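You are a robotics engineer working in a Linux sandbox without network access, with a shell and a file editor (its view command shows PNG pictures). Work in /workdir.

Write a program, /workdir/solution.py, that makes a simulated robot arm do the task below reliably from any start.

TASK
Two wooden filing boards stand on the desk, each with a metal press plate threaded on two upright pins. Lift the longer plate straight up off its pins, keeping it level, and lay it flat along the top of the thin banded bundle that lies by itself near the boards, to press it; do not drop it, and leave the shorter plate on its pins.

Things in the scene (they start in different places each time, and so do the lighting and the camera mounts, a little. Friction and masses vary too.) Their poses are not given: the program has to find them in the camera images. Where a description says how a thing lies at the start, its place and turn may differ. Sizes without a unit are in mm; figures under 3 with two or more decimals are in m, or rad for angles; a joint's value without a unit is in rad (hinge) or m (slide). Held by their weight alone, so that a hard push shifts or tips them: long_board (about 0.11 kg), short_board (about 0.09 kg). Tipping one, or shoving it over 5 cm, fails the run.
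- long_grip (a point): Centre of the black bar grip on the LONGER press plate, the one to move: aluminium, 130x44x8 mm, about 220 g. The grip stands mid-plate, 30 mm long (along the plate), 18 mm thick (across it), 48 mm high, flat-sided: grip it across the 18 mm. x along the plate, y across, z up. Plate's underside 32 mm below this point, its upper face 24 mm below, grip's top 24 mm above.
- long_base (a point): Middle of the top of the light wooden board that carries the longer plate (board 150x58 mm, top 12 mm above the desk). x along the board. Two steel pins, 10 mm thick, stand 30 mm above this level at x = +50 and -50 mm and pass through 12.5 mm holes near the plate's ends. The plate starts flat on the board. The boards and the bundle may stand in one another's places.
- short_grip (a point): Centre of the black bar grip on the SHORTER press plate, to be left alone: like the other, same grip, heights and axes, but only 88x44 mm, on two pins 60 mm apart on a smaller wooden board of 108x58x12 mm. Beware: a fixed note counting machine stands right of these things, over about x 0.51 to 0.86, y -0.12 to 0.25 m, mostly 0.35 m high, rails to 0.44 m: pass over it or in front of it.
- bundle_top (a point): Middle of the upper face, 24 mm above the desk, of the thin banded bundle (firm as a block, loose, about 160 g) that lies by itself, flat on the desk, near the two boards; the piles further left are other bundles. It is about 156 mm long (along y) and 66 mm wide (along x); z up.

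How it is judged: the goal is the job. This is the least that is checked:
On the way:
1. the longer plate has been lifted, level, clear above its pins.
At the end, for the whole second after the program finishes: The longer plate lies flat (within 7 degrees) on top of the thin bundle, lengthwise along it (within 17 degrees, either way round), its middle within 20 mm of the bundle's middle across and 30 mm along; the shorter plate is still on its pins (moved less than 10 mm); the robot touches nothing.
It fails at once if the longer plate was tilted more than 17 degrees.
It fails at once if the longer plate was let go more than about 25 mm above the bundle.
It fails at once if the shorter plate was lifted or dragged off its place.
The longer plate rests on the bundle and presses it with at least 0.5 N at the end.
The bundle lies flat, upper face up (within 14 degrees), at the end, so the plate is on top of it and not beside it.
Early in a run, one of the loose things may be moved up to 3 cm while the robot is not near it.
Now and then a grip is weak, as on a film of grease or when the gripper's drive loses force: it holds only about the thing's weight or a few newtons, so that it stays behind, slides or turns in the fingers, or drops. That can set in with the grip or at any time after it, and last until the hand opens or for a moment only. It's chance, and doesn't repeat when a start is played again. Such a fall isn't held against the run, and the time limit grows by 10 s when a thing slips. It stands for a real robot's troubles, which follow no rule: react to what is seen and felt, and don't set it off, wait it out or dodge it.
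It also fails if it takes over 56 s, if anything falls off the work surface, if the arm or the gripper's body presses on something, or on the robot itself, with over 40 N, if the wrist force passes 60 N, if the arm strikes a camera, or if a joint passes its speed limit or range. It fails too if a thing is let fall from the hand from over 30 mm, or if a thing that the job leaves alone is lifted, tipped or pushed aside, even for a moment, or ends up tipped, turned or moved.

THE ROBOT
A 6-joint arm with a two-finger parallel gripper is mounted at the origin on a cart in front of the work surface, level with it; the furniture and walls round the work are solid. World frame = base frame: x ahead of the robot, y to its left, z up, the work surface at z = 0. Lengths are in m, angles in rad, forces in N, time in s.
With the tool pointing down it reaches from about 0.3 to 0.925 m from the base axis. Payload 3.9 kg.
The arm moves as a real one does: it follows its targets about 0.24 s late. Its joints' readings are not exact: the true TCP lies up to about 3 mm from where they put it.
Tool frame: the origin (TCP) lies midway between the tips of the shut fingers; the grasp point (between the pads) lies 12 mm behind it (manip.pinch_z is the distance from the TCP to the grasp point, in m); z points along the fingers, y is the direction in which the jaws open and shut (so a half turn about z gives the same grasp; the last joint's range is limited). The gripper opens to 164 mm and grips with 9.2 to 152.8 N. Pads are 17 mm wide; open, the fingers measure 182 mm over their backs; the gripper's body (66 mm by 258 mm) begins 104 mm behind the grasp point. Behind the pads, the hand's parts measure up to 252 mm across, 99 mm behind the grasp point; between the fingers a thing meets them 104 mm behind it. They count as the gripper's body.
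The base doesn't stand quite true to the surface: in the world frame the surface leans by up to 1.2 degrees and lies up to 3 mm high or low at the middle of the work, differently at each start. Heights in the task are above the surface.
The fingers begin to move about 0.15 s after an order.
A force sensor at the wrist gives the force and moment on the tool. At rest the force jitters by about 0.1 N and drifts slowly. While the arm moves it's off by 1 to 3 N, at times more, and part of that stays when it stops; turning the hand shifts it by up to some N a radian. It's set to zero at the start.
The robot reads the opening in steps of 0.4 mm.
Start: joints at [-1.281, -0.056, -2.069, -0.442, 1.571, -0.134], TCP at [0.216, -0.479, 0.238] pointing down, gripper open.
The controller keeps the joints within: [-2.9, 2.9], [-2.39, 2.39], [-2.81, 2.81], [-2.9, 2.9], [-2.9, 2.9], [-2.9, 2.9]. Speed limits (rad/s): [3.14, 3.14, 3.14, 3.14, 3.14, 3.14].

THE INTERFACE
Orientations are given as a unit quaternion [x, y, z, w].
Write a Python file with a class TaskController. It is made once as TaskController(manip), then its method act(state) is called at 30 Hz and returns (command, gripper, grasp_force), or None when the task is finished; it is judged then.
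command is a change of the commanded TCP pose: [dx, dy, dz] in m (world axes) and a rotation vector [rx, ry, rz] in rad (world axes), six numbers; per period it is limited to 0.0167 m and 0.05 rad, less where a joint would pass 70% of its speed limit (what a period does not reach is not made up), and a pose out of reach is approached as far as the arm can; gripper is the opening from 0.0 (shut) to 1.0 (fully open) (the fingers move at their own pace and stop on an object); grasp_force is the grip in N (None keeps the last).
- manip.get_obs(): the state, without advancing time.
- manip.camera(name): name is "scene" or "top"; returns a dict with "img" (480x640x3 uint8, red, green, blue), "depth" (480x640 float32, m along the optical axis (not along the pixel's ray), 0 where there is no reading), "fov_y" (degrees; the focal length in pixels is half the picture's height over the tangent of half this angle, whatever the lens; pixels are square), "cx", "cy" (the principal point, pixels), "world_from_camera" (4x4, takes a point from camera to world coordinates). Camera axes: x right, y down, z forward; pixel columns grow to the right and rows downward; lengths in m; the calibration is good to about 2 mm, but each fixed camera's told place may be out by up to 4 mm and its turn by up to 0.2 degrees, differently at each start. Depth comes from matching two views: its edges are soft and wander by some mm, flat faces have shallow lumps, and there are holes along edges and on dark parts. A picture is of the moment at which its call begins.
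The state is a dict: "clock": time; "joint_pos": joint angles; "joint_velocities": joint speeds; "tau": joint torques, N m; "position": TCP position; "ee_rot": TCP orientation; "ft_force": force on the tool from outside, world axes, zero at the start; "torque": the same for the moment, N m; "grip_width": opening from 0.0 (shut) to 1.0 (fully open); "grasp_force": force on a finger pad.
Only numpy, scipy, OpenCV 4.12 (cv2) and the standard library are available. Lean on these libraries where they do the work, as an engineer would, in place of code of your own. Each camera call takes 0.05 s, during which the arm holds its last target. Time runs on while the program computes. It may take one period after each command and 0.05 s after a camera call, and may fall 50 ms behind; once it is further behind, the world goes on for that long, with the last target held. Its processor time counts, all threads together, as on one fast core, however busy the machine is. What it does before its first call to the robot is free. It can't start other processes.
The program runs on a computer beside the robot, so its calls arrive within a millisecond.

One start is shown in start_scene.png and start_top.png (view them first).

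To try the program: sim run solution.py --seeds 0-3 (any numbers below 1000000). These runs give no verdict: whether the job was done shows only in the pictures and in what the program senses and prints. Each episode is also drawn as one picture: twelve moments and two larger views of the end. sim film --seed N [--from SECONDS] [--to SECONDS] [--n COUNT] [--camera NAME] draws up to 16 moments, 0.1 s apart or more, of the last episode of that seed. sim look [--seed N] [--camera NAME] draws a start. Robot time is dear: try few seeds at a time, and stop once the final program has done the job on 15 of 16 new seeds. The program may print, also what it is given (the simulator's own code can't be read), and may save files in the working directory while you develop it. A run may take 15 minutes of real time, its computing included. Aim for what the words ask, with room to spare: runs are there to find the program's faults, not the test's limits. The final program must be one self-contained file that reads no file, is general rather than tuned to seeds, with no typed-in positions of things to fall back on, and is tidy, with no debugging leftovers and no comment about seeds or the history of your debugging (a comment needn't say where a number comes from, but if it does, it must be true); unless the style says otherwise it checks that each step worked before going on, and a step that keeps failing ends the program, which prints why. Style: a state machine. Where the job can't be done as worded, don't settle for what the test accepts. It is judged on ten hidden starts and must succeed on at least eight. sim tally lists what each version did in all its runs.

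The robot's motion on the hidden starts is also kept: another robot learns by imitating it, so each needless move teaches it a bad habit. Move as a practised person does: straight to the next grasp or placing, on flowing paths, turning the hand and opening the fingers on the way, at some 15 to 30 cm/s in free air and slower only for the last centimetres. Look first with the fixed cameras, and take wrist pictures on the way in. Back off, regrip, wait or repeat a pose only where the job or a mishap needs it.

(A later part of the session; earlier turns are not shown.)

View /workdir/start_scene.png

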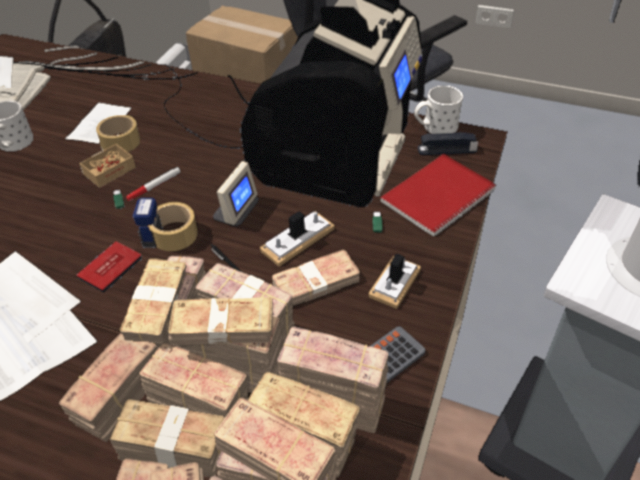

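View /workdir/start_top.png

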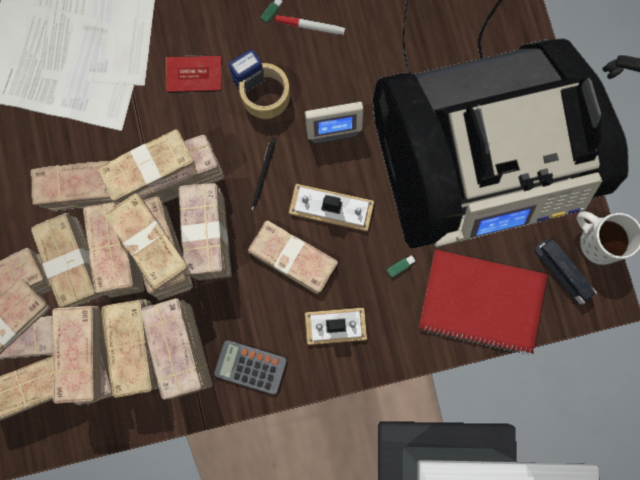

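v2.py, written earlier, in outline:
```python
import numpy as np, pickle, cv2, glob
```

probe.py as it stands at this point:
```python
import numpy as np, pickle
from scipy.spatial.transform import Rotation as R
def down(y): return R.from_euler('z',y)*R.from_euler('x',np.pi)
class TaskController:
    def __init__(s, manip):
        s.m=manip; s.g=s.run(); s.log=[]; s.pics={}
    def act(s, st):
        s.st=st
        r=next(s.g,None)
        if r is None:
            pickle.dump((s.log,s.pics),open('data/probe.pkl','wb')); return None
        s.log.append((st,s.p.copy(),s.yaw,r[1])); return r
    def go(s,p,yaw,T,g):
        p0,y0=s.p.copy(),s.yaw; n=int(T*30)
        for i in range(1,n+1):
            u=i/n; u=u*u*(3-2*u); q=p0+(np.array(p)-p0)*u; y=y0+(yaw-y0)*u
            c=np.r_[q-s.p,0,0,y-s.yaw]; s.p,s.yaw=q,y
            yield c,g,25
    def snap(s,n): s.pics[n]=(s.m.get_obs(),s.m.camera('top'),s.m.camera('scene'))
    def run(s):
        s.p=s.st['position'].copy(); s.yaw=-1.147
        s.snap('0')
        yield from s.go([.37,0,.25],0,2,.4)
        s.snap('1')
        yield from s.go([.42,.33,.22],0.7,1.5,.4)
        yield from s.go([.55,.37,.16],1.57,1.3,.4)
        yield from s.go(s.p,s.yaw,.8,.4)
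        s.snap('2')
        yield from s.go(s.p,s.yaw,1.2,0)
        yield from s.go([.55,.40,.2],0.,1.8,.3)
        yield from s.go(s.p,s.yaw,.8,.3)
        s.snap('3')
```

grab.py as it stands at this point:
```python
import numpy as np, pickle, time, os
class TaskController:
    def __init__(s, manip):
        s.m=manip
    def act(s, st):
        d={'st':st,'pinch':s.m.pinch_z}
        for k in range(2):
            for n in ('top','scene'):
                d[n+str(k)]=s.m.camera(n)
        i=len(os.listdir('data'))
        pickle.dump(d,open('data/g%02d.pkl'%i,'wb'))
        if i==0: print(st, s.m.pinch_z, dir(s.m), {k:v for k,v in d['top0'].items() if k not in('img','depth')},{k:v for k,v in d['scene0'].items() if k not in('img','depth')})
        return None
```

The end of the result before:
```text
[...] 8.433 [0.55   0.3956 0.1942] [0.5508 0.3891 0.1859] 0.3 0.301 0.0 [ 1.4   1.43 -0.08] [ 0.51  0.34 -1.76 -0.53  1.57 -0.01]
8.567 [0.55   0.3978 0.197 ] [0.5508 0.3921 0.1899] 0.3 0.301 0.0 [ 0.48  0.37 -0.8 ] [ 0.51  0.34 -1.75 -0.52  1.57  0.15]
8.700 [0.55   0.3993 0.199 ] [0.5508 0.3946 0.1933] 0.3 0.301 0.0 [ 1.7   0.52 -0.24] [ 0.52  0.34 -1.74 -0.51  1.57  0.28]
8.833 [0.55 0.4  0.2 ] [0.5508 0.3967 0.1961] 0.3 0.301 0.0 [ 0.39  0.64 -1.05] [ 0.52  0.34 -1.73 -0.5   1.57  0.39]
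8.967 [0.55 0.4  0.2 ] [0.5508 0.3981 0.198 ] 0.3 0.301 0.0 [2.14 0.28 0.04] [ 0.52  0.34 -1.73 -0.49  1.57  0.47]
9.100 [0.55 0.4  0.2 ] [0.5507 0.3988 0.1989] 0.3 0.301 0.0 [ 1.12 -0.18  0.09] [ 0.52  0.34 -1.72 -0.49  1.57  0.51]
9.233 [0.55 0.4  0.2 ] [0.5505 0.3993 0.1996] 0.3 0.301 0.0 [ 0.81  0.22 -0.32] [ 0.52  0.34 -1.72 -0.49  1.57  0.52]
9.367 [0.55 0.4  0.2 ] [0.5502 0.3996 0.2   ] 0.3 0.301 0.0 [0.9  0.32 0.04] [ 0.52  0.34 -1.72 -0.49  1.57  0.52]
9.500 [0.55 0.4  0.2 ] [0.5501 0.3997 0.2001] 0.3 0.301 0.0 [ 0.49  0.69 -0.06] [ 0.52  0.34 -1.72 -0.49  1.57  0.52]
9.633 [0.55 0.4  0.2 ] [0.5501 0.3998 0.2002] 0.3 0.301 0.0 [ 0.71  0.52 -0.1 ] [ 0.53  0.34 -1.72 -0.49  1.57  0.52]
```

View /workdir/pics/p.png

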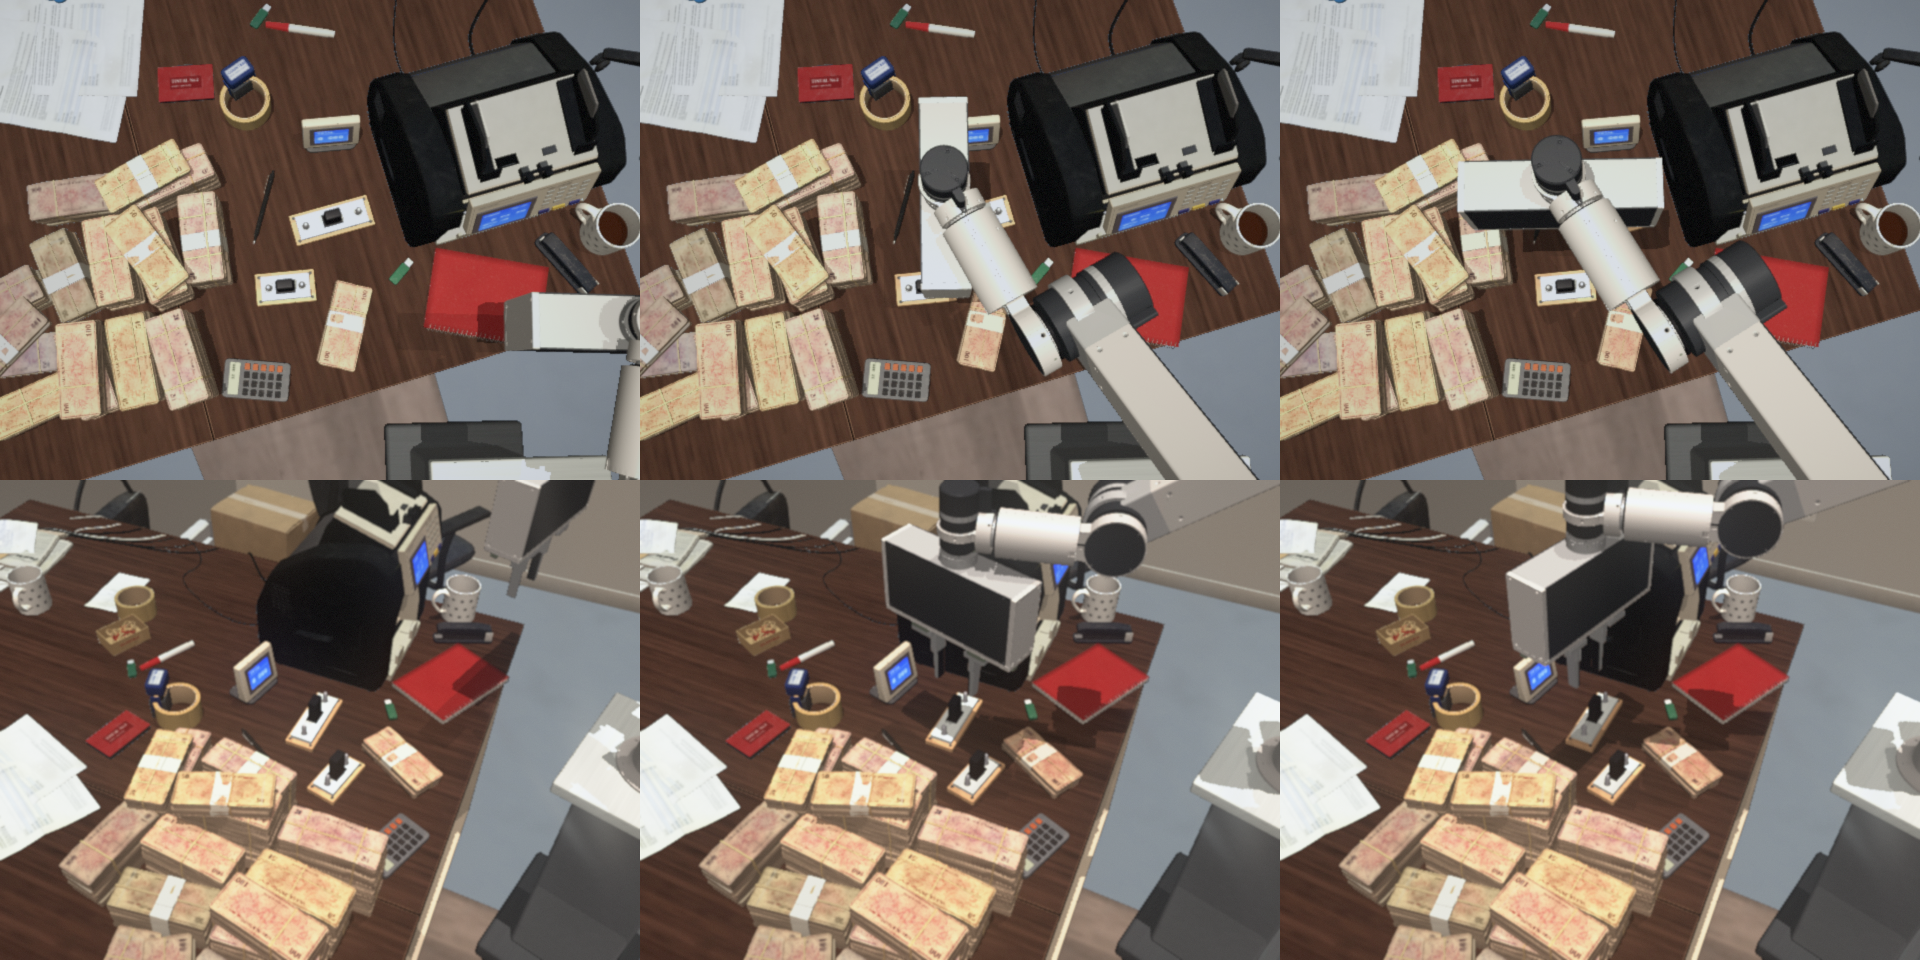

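```bash
cd /workdir; cat > geo.py <<'E'
import pickle,numpy as np,cv2
from v2 import cloud
from scipy.spatial.transform import Rotation as R
np.set_printoptions(precision=4,suppress=True,linewidth=200)
log,pics=pickle.load(open('data/probe.pkl','rb'))
Q=np.array([l[0]['joint_pos'] for l in log]);P=np.array([l[0]['position'] for l in log])
r=P[:,0]*np.cos(Q[:,0])+P[:,1]*np.sin(Q[:,0]); t=-P[:,0]*np.sin(Q[:,0])+P[:,1]*np.cos(Q[:,0])
print('lateral',t.mean(),t.std())
print('pitch',(Q[:,1]-Q[:,2]-Q[:,3]).std(),(Q[:,1]-Q[:,2]+Q[:,3]).std(),(Q[:,1]-Q[:,2]+Q[:,3]).mean())
a=Q[:,1];b=Q[:,1]-Q[:,2]
A=np.c_[np.ones(len(a)),np.sin(a),np.cos(a),np.sin(b),np.cos(b)]
Z=np.zeros((len(a),1))
A=np.vstack([np.c_[np.ones(len(a)),Z,np.sin(a),np.sin(b)],np.c_[Z,np.ones(len(a)),np.cos(a),np.cos(b)]])
x,res,*_=np.linalg.lstsq(A,np.r_[r,P[:,2]],rcond=None);print(x,np.sqrt(res/len(A)))
ims=[]
for k in '23':
    st=pics[k][0]; q=st['joint_pos'][0]
    pts=np.vstack([cloud(c)[0][cloud(c)[1]] for c in pics[k][1:]])
    col=np.vstack([c['img'][cloud(c)[1]] for c in pics[k][1:]])[:,::-1]
    L=R.from_euler('z',-q).apply(pts-st['position'])
    m=(L[:,2]>-.03)&(L[:,0]<.16)&(L[:,1]<.15)&(L[:,1]>-.25)&((L[:,2]>.26)|(L[:,1]>-.14))
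    L=L[m];col=col[m]
    row=[]
    for (i,j,o) in((0,2,(550,600)),(1,2,(400,600)),(0,1,(550,300))):
        im=np.full((650,750,3),(90,40,40),np.uint8)
        u=(L[:,i]*1000+o[0]).astype(int);v=(o[1]-L[:,j]*1000).astype(int);ok=(u>=0)&(u<750)&(v>=0)&(v<650)
        im[v[ok],u[ok]]=np.clip(col[ok].astype(int)+40,0,255)
        for g in range(-600,700,100):
            cv2.line(im,(o[0]+g,0),(o[0]+g,650),(0,160,0));cv2.line(im,(0,o[1]-g),(750,o[1]-g),(0,160,0))
            cv2.putText(im,str(g),(o[0]+g,12),0,.4,(0,255,255));cv2.putText(im,str(g),(0,o[1]-g),0,.4,(0,255,255))
        row.append(im)
    ims.append(np.hstack(row))
cv2.imwrite('pics/geo.png',np.vstack(ims))
E
python3 geo.py
```

View /workdir/pics/geo.png

View /workdir/pics/film_9_8.png

```text
lateral 0.07023076377004417 8.781025637680907e-06
pitch 0.2550016211994536 0.0006460293690288562 1.5708073426549973
[ 0.2225 -0.0315  0.4228  0.3558] [0.0002]
```

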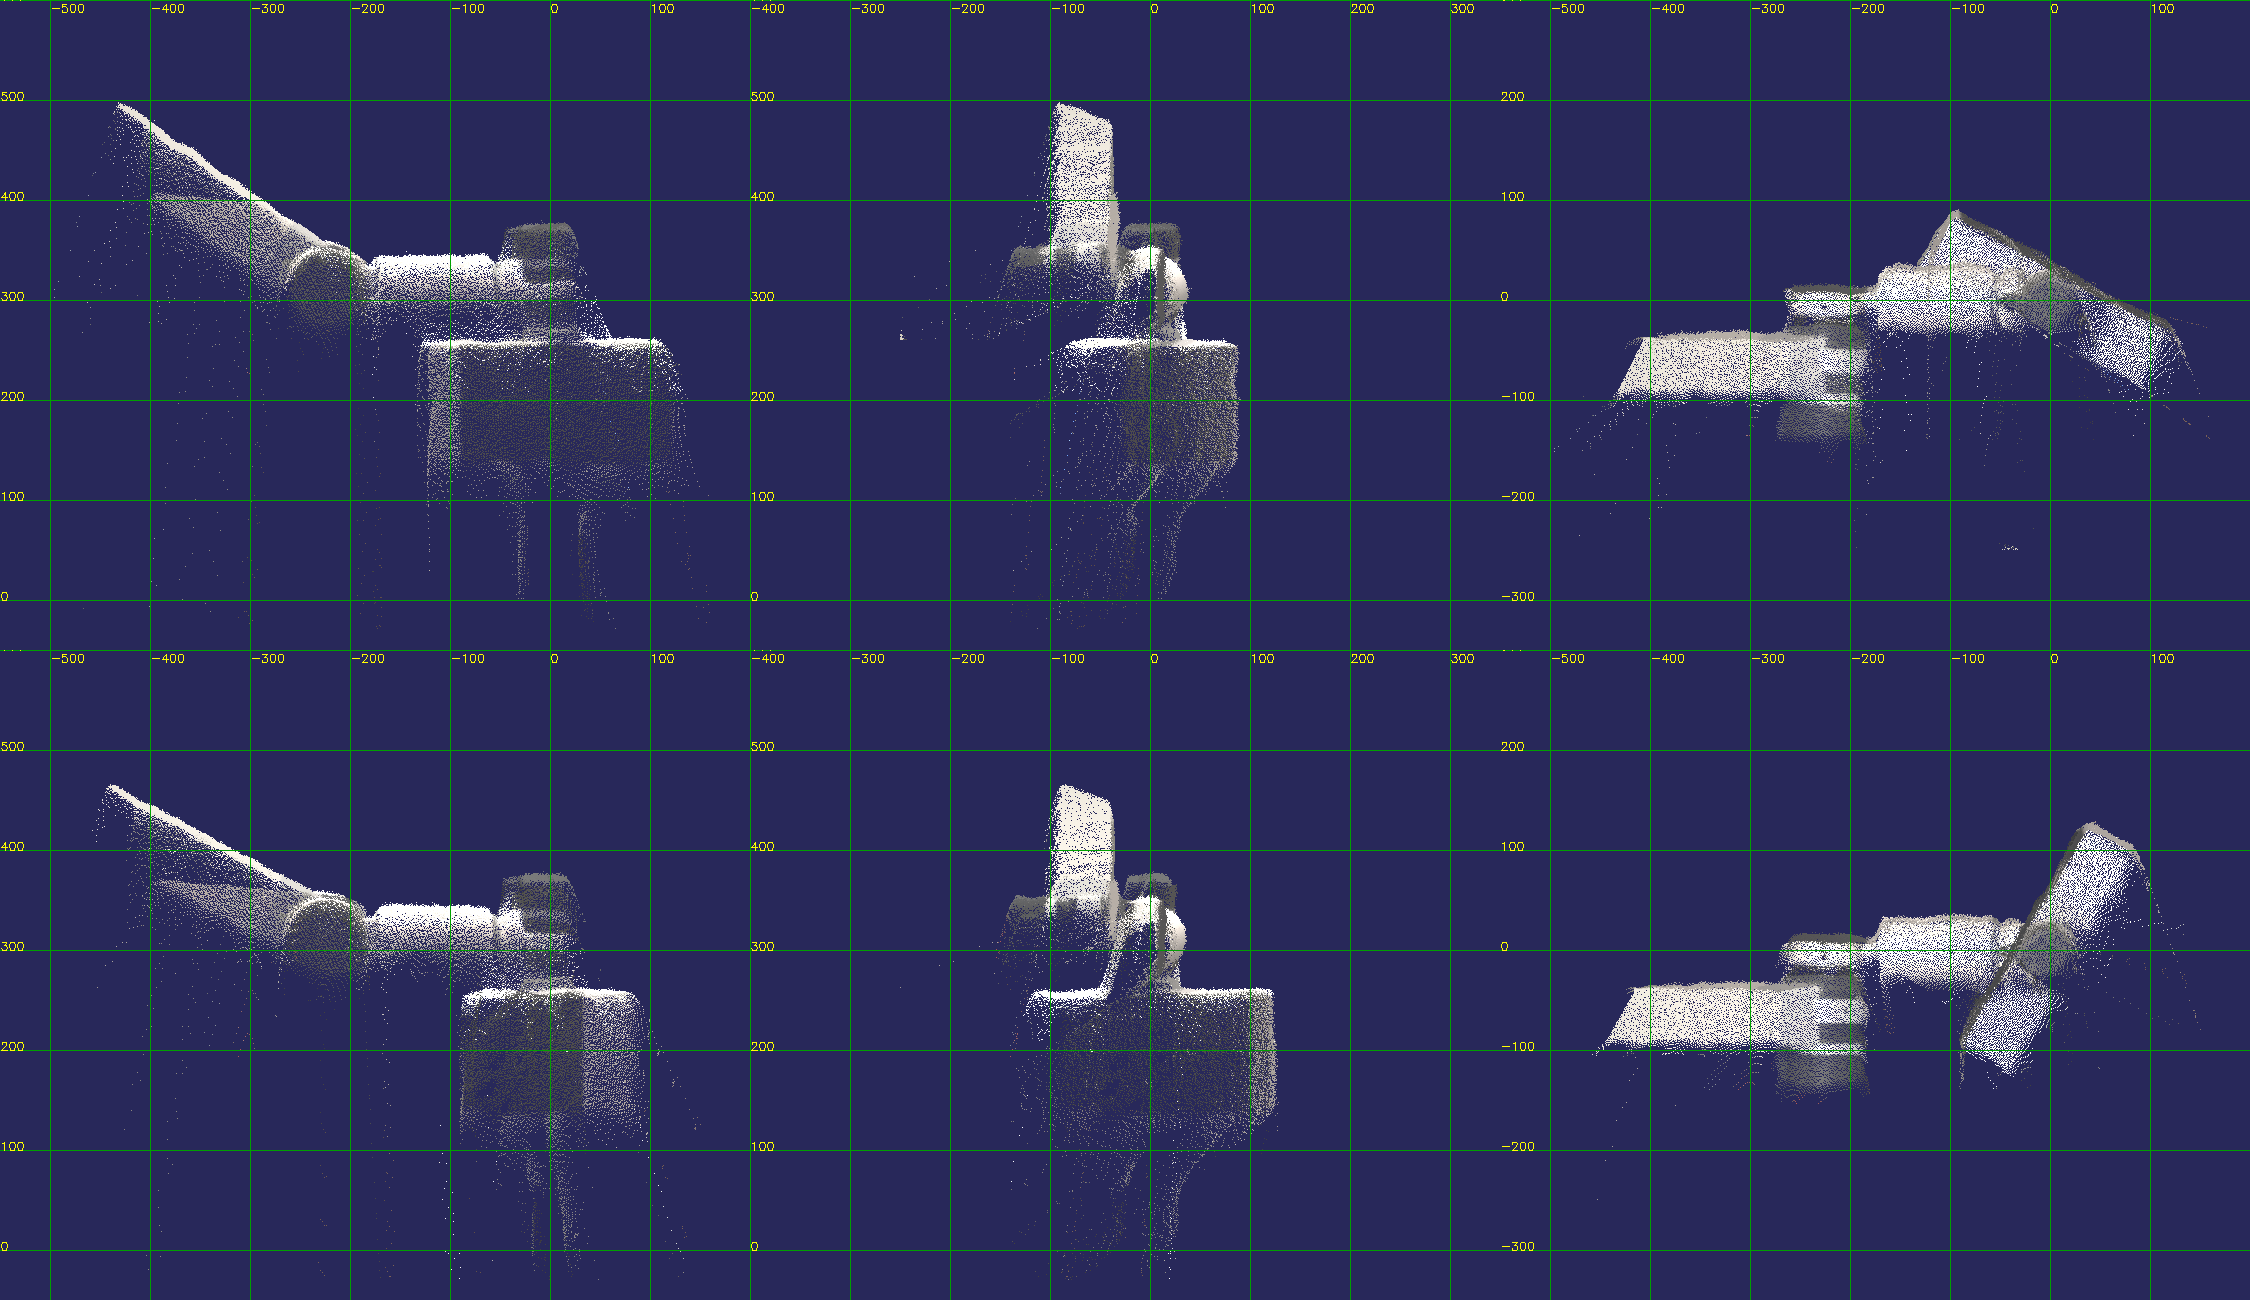

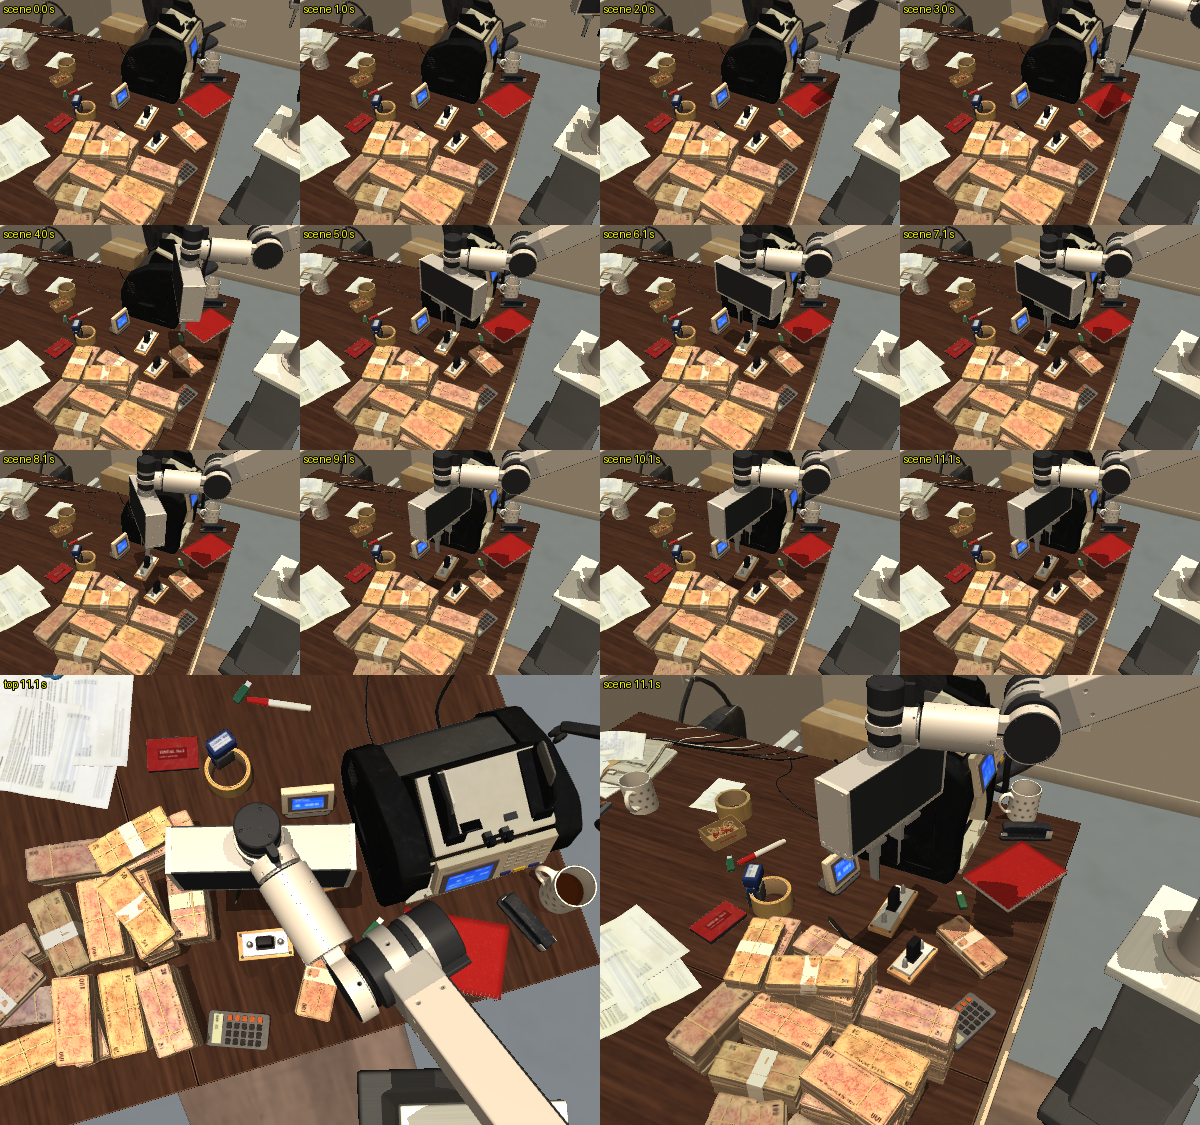

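```bash
cd /workdir; sed -i "s/        i=len(os.listdir('data'))/        i=int(abs(d['top0']['world_from_camera'][0,3])*1e6)/; s/data\/g%02d.pkl/data\/h%d.pkl/; s/        if i==0: print.*/        print(i)/" grab.py; sim run grab.py --seeds 19,20,23,24,28,31,45,52 | grep -v peaks; cat > pl.py <<'E'
import pickle,numpy as np,cv2,glob
from v2 import cloud
np.set_printoptions(precision=4,suppress=True,linewidth=200)
for f in sorted(glob.glob('data/[gh]*.pkl')):
    d=pickle.load(open(f,'rb')); o=[]
    for n in('top0','top1','scene0','scene1'):
        P,ok=cloud(d[n]); im=d[n]['img'].astype(int)
        m=ok&(abs(P[...,2])<.03)&(P[...,0]>.3)&(P[...,0]<1.)&(P[...,1]>0)&(P[...,1]<.8)&(im.max(-1)<125)&(im[...,0]>im[...,1])&(im[...,0]<2*im[...,1])
        p=P[m]; A=np.c_[p[:,0]-.55,p[:,1]-.35,np.ones(len(p))]; k=np.ones(len(p),bool)
        for t in(.012,.008,.006,.006):
            c=np.linalg.lstsq(A[k],p[k,2],rcond=None)[0]; k=abs(A@c-p[:,2])<t
        o.append(c*1000)
    print(f,*[x.round(1) for x in o])
d=pickle.load(open('data/g01.pkl','rb'))
P,ok=cloud(d['top0']);p=P[ok]
print('   ',' '.join('%4d'%(y*1000) for y in np.arange(.28,-.02,-.01)))
for x in np.arange(.80,.47,-.01):
    print('%.2f'%x,' '.join('%4d'%(1000*np.max(p[(abs(p[:,0]-x)<.005)&(abs(p[:,1]-y)<.005),2],initial=-.001)) for y in np.arange(.28,-.02,-.01)))
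E
python3 pl.py
```

```text
seed 19: ran (1.5 s)
  printed:
    303397
seed 20: ran (1.5 s)
  printed:
    328650
seed 23: ran (1.5 s)
  printed:
    312531
seed 24: ran (1.5 s)
  printed:
    321082
seed 28: ran (1.5 s)
  printed:
    296250
seed 31: ran (1.5 s)
  printed:
    281292
seed 45: ran (1.5 s)
  printed:
    336113
seed 52: ran (1.5 s)
  printed:
    335359
8 run
data/g00.pkl [ 5.2 15.   2.4] [ 5.  15.3  2.1] [ 6.  17.4 -1.4] [ 4.5 18.  -1.1]
data/g01.pkl [-0.3 11.6  5. ] [-0.9 13.6  5. ] [-1.  13.   4.9] [-1.4 13.5  5. ]
data/g02.pkl [-19.5   2.3  -1.4] [-19.4   4.   -1.4] [-13.9   1.4  -1.6] [-15.6   1.3  -1.7]
data/g03.pkl [18.5  2.4 -8.4] [18.3  2.  -8.2] [23.9  0.4 -2.9] [24.8  1.1 -2.8]
data/g04.pkl [-15.1  -3.   -3.8] [-15.3  -1.6  -3.7] [-14.4   0.2   3. ] [-13.   -1.    3.3]
data/g05.pkl [-2.6 17.2 -3.9] [-2.4 16.2 -3.7] [-0.5 15.2 -0.8] [-0.6 14.6 -0.5]
data/g06.pkl [-13.8   2.4   9.2] [-14.7   1.1   9.5] [-14.9   2.8   6.4] [-14.5   4.8   6.1]
data/g07.pkl [13.5 17.  12.4] [13.  17.  12.4] [ 7.9 19.2  4.6] [ 6.8 17.3  4.8]
data/h281292.pkl [20.3  9.6 -0.5] [20.1 10.4 -0.6] [21.2  4.9  1.5] [19.3  5.   2. ]
data/h296250.pkl [13.4 -0.8 -3.8] [14.7  0.  -4. ] [ 8.   4.6 -0.2] [ 8.8  4.4 -0.6]
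data/h303397.pkl [10.9 13.8 -1.1] [11.9 14.  -1.5] [ 8.1 10.1  5.4] [10.   7.2  5. ]
data/h312531.pkl [ 7.2 -9.   9.2] [ 8.2 -9.   9.2] [ 8.8 -9.7  3.8] [ 7.8 -6.7  3.7]
data/h321082.pkl [11.6 16.8 -6.1] [11.7 18.2 -6.4] [12.7 13.5  2.4] [12.8 11.6  2.6]
data/h328650.pkl [  9.7 -12.4   9.3] [  9.5 -13.2   9.4] [ 14.8 -14.1   2.9] [ 13.5 -14.4   2.9]
data/h335359.pkl [-7.2  5.4  0.1] [-7.4  5.5  0. ] [-3.4  3.3  0.4] [-2.8  2.3  0.4]
data/h336113.pkl [-4.1 -0.   0.6] [-4.2  1.6  0.7] [-9.6  3.9  4.6] [-8.6  3.8  4.5]
     280  270  260  250  240  229  219  209  199  189  179  169  159  149  139  129  119  109   99   89   79   69   59   49   39   29   19    9    0  -10  -20
0.80   10   10   10  161  177  173  183  195   -1  192  204  216  217  220  220  220  222  231  241  247  249  251  249  251  254  258  260  261  263  264  266
0.79    7    9   10  188  191  207  209  215  210  221  223  233  237  236  238  238  240  247  250  254  254  253  257  257  260  264  265  266  268  270  268
0.78   10    8    7  207  214  226  233  238  234  238  240  247  248  251  249  250  250  251  259  260  259  256  259  263  266  267  269  272  274  275  275
0.77    8    9   10  192  241  242  248  249  251  251  249  253  256  254  256  256  258  259  263  263  262  264  265  269  272  273  274  276  280  283  283
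0.76   10    7    6  185  246  253  255  256  258  260  260  257  260  259  262  262  264  266  268  268  271  271  271  276  280  278  279  284  292  294  298
0.75   15   13   10  187  249  260  259  262  265  266  267  264  263  264  267  267  271  270  275  277  277  277  278  282  285  284  286  302  311  315  321
0.74   24   17   13  168  236  261  264  260  268  271  270  268  268  271  275  276  276  279  282  284  287  287  287  292  292  296  305  328  333  336  341
0.73   30   23   14   13  234  271  273  272  272  278  280  275  276  277  281  284  286  289  294  302  303  296  287  308  312  319  336  347  350  354  354
0.72   30   27   18   12  234  269  281  282  283  279  286  283  283  292  295  299  299  307  317  320  318   -1  320  328  334  343  360  361  368  367  372
0.71   27   24   21   10  105  279  290  290  291  291  291  290  303  308  317  321  320  332  337  338  337  337  346  350  352  362  365  374  378  381  402
0.70   24   27   25    8    6  279  294  298  300  300  300  315  327  336  338  338  344  349  353  352  353  357  360  362  367  368  368  370  378  380  418
0.69   28   26   26   12    6  238  298  302  304  307  307  334  346  352  360  357  368  365  364  365  366  366  366  367  365  362  364  365  377  376  421
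0.68   29   30   28   13    5  226  304  310  312  312  310  338  361  365  376  382  385  376  369  369  368  369  366  365  362  362  362  361  369  374  420
0.67   31   33   30   20   10  203  308  314  313  313  311  314  364  371  385  407  389  379  366  367  366  364  363  360  359  359  359  358  364  371  420
0.66   34   33   29   23   11  186  308  315  316  315  314  316  366  367  413  421  404  385  367  361  361  362  358  358  357  356  355  355  361  368  420
0.65   33   32   32   27   12   10  292  315  315  319  316  316  352  360  414  421  411  377  370  359  358  358  354  352  354  352  352  354  350  364  363
0.64   37   31   31   27   16    7  227  314  318  318  320  321  325  356  405  422  418  377  375  359  352  350  351  350  351  350  349  349  349  355  363
0.63   32   32   31   26   21    5  165  311  321  322  323  323  323  355  356  420  421   -1  370  356  350  348  346  346  349  348  346  346  344  356  358
0.62   32   29   30   29   21    7  130  299  323  324  325  324  325  351  353  413  420  408  374  353  348  347  348  344  347  346  342  341  340  357  367
0.61   28   29   28   29   25    8    0  276  323  325  322  324  324  341  351  410  417  406  366  348  346  348  345  343  342  343  341  340  338  346  369
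0.60   29   28   28   32   24   11    6  261  318  324   -1  326  326  328  347  400  402   -1  359  348  344  346  343  343  341  346  350  346  335  335  332
0.59   28   23   24   28   24    9    8  248  317  326  327  327  329  332  344  390  394  373  360  357  357  341  345  350  346  351  354  349  326  315  322
0.58   20   17    7    8    6    9    8    7  278  324  327  329  330  332  340  342  379  371  371  363  353  338  348  354  343  316  348  342  324  325  327
0.57    5    6    7    9    8   11   12   12  194  314  327  328  331  328  333  337  345  366  340  292   -1  305  304  352  336  323  327  324  323  319  318
0.56   10    7   10   10   10    9    7    6   20  257  323  321  324  324  318  329  278  318  324  321  324  324  326  326  327  323  316  310  297  294  288
0.55    7   10   10    8    7    8    7    9   12  261  314  315  312  311  312  304  324  326  327  326  323  322  322  322  313  307  289  284  268  250    6
0.54    8    9   11   11    8    7   10   10    9  250  310  312  310  306  300  312  321  320  319  315  306  300  291  292  286  269    9    8    4    6    5
0.53    9   11    9    9   10   10    4    7    9    9  302  303  301  287  271   16  300  298  297  288  282  268    5    9   11   10   11   11    5    5    5
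0.52   13    9   12    9   11   13   11    8   10   10  276  276  240    6   10   21  268  269  252   13   14    9   11    8    8    8    9    9    8    5    6
0.51   10   10   13   16   17   15   15    9    9    7    4   10    8    5   13   18   23   23   19   17   16   15   16   13   12    9   10    9    8    6    5
0.50    8   11   16   17   18   13    9    8    8    8    7    7    5    7   12   17   21   19   19   17   14   14   15   16   14   17   17   16   14   14   13
0.49    8    8   13   15   12    8   11    7    8    7    8    2    4   12   14   17   19   23   19   18   15   16   15   17   14   19   17   19   21   19   18
0.48    9    8   10    8   10    8    9    6    5    5    9    4    7   10   13   18   18   20   19   19   16   18   18   18   17   17   18   17   18   22   19
0.47   13   12    9    7   13   12   11    8    6    3    4    5    4   10   18   19   17   19   18   18   17   16   18   18   16   17   16   15   20   25   17
```

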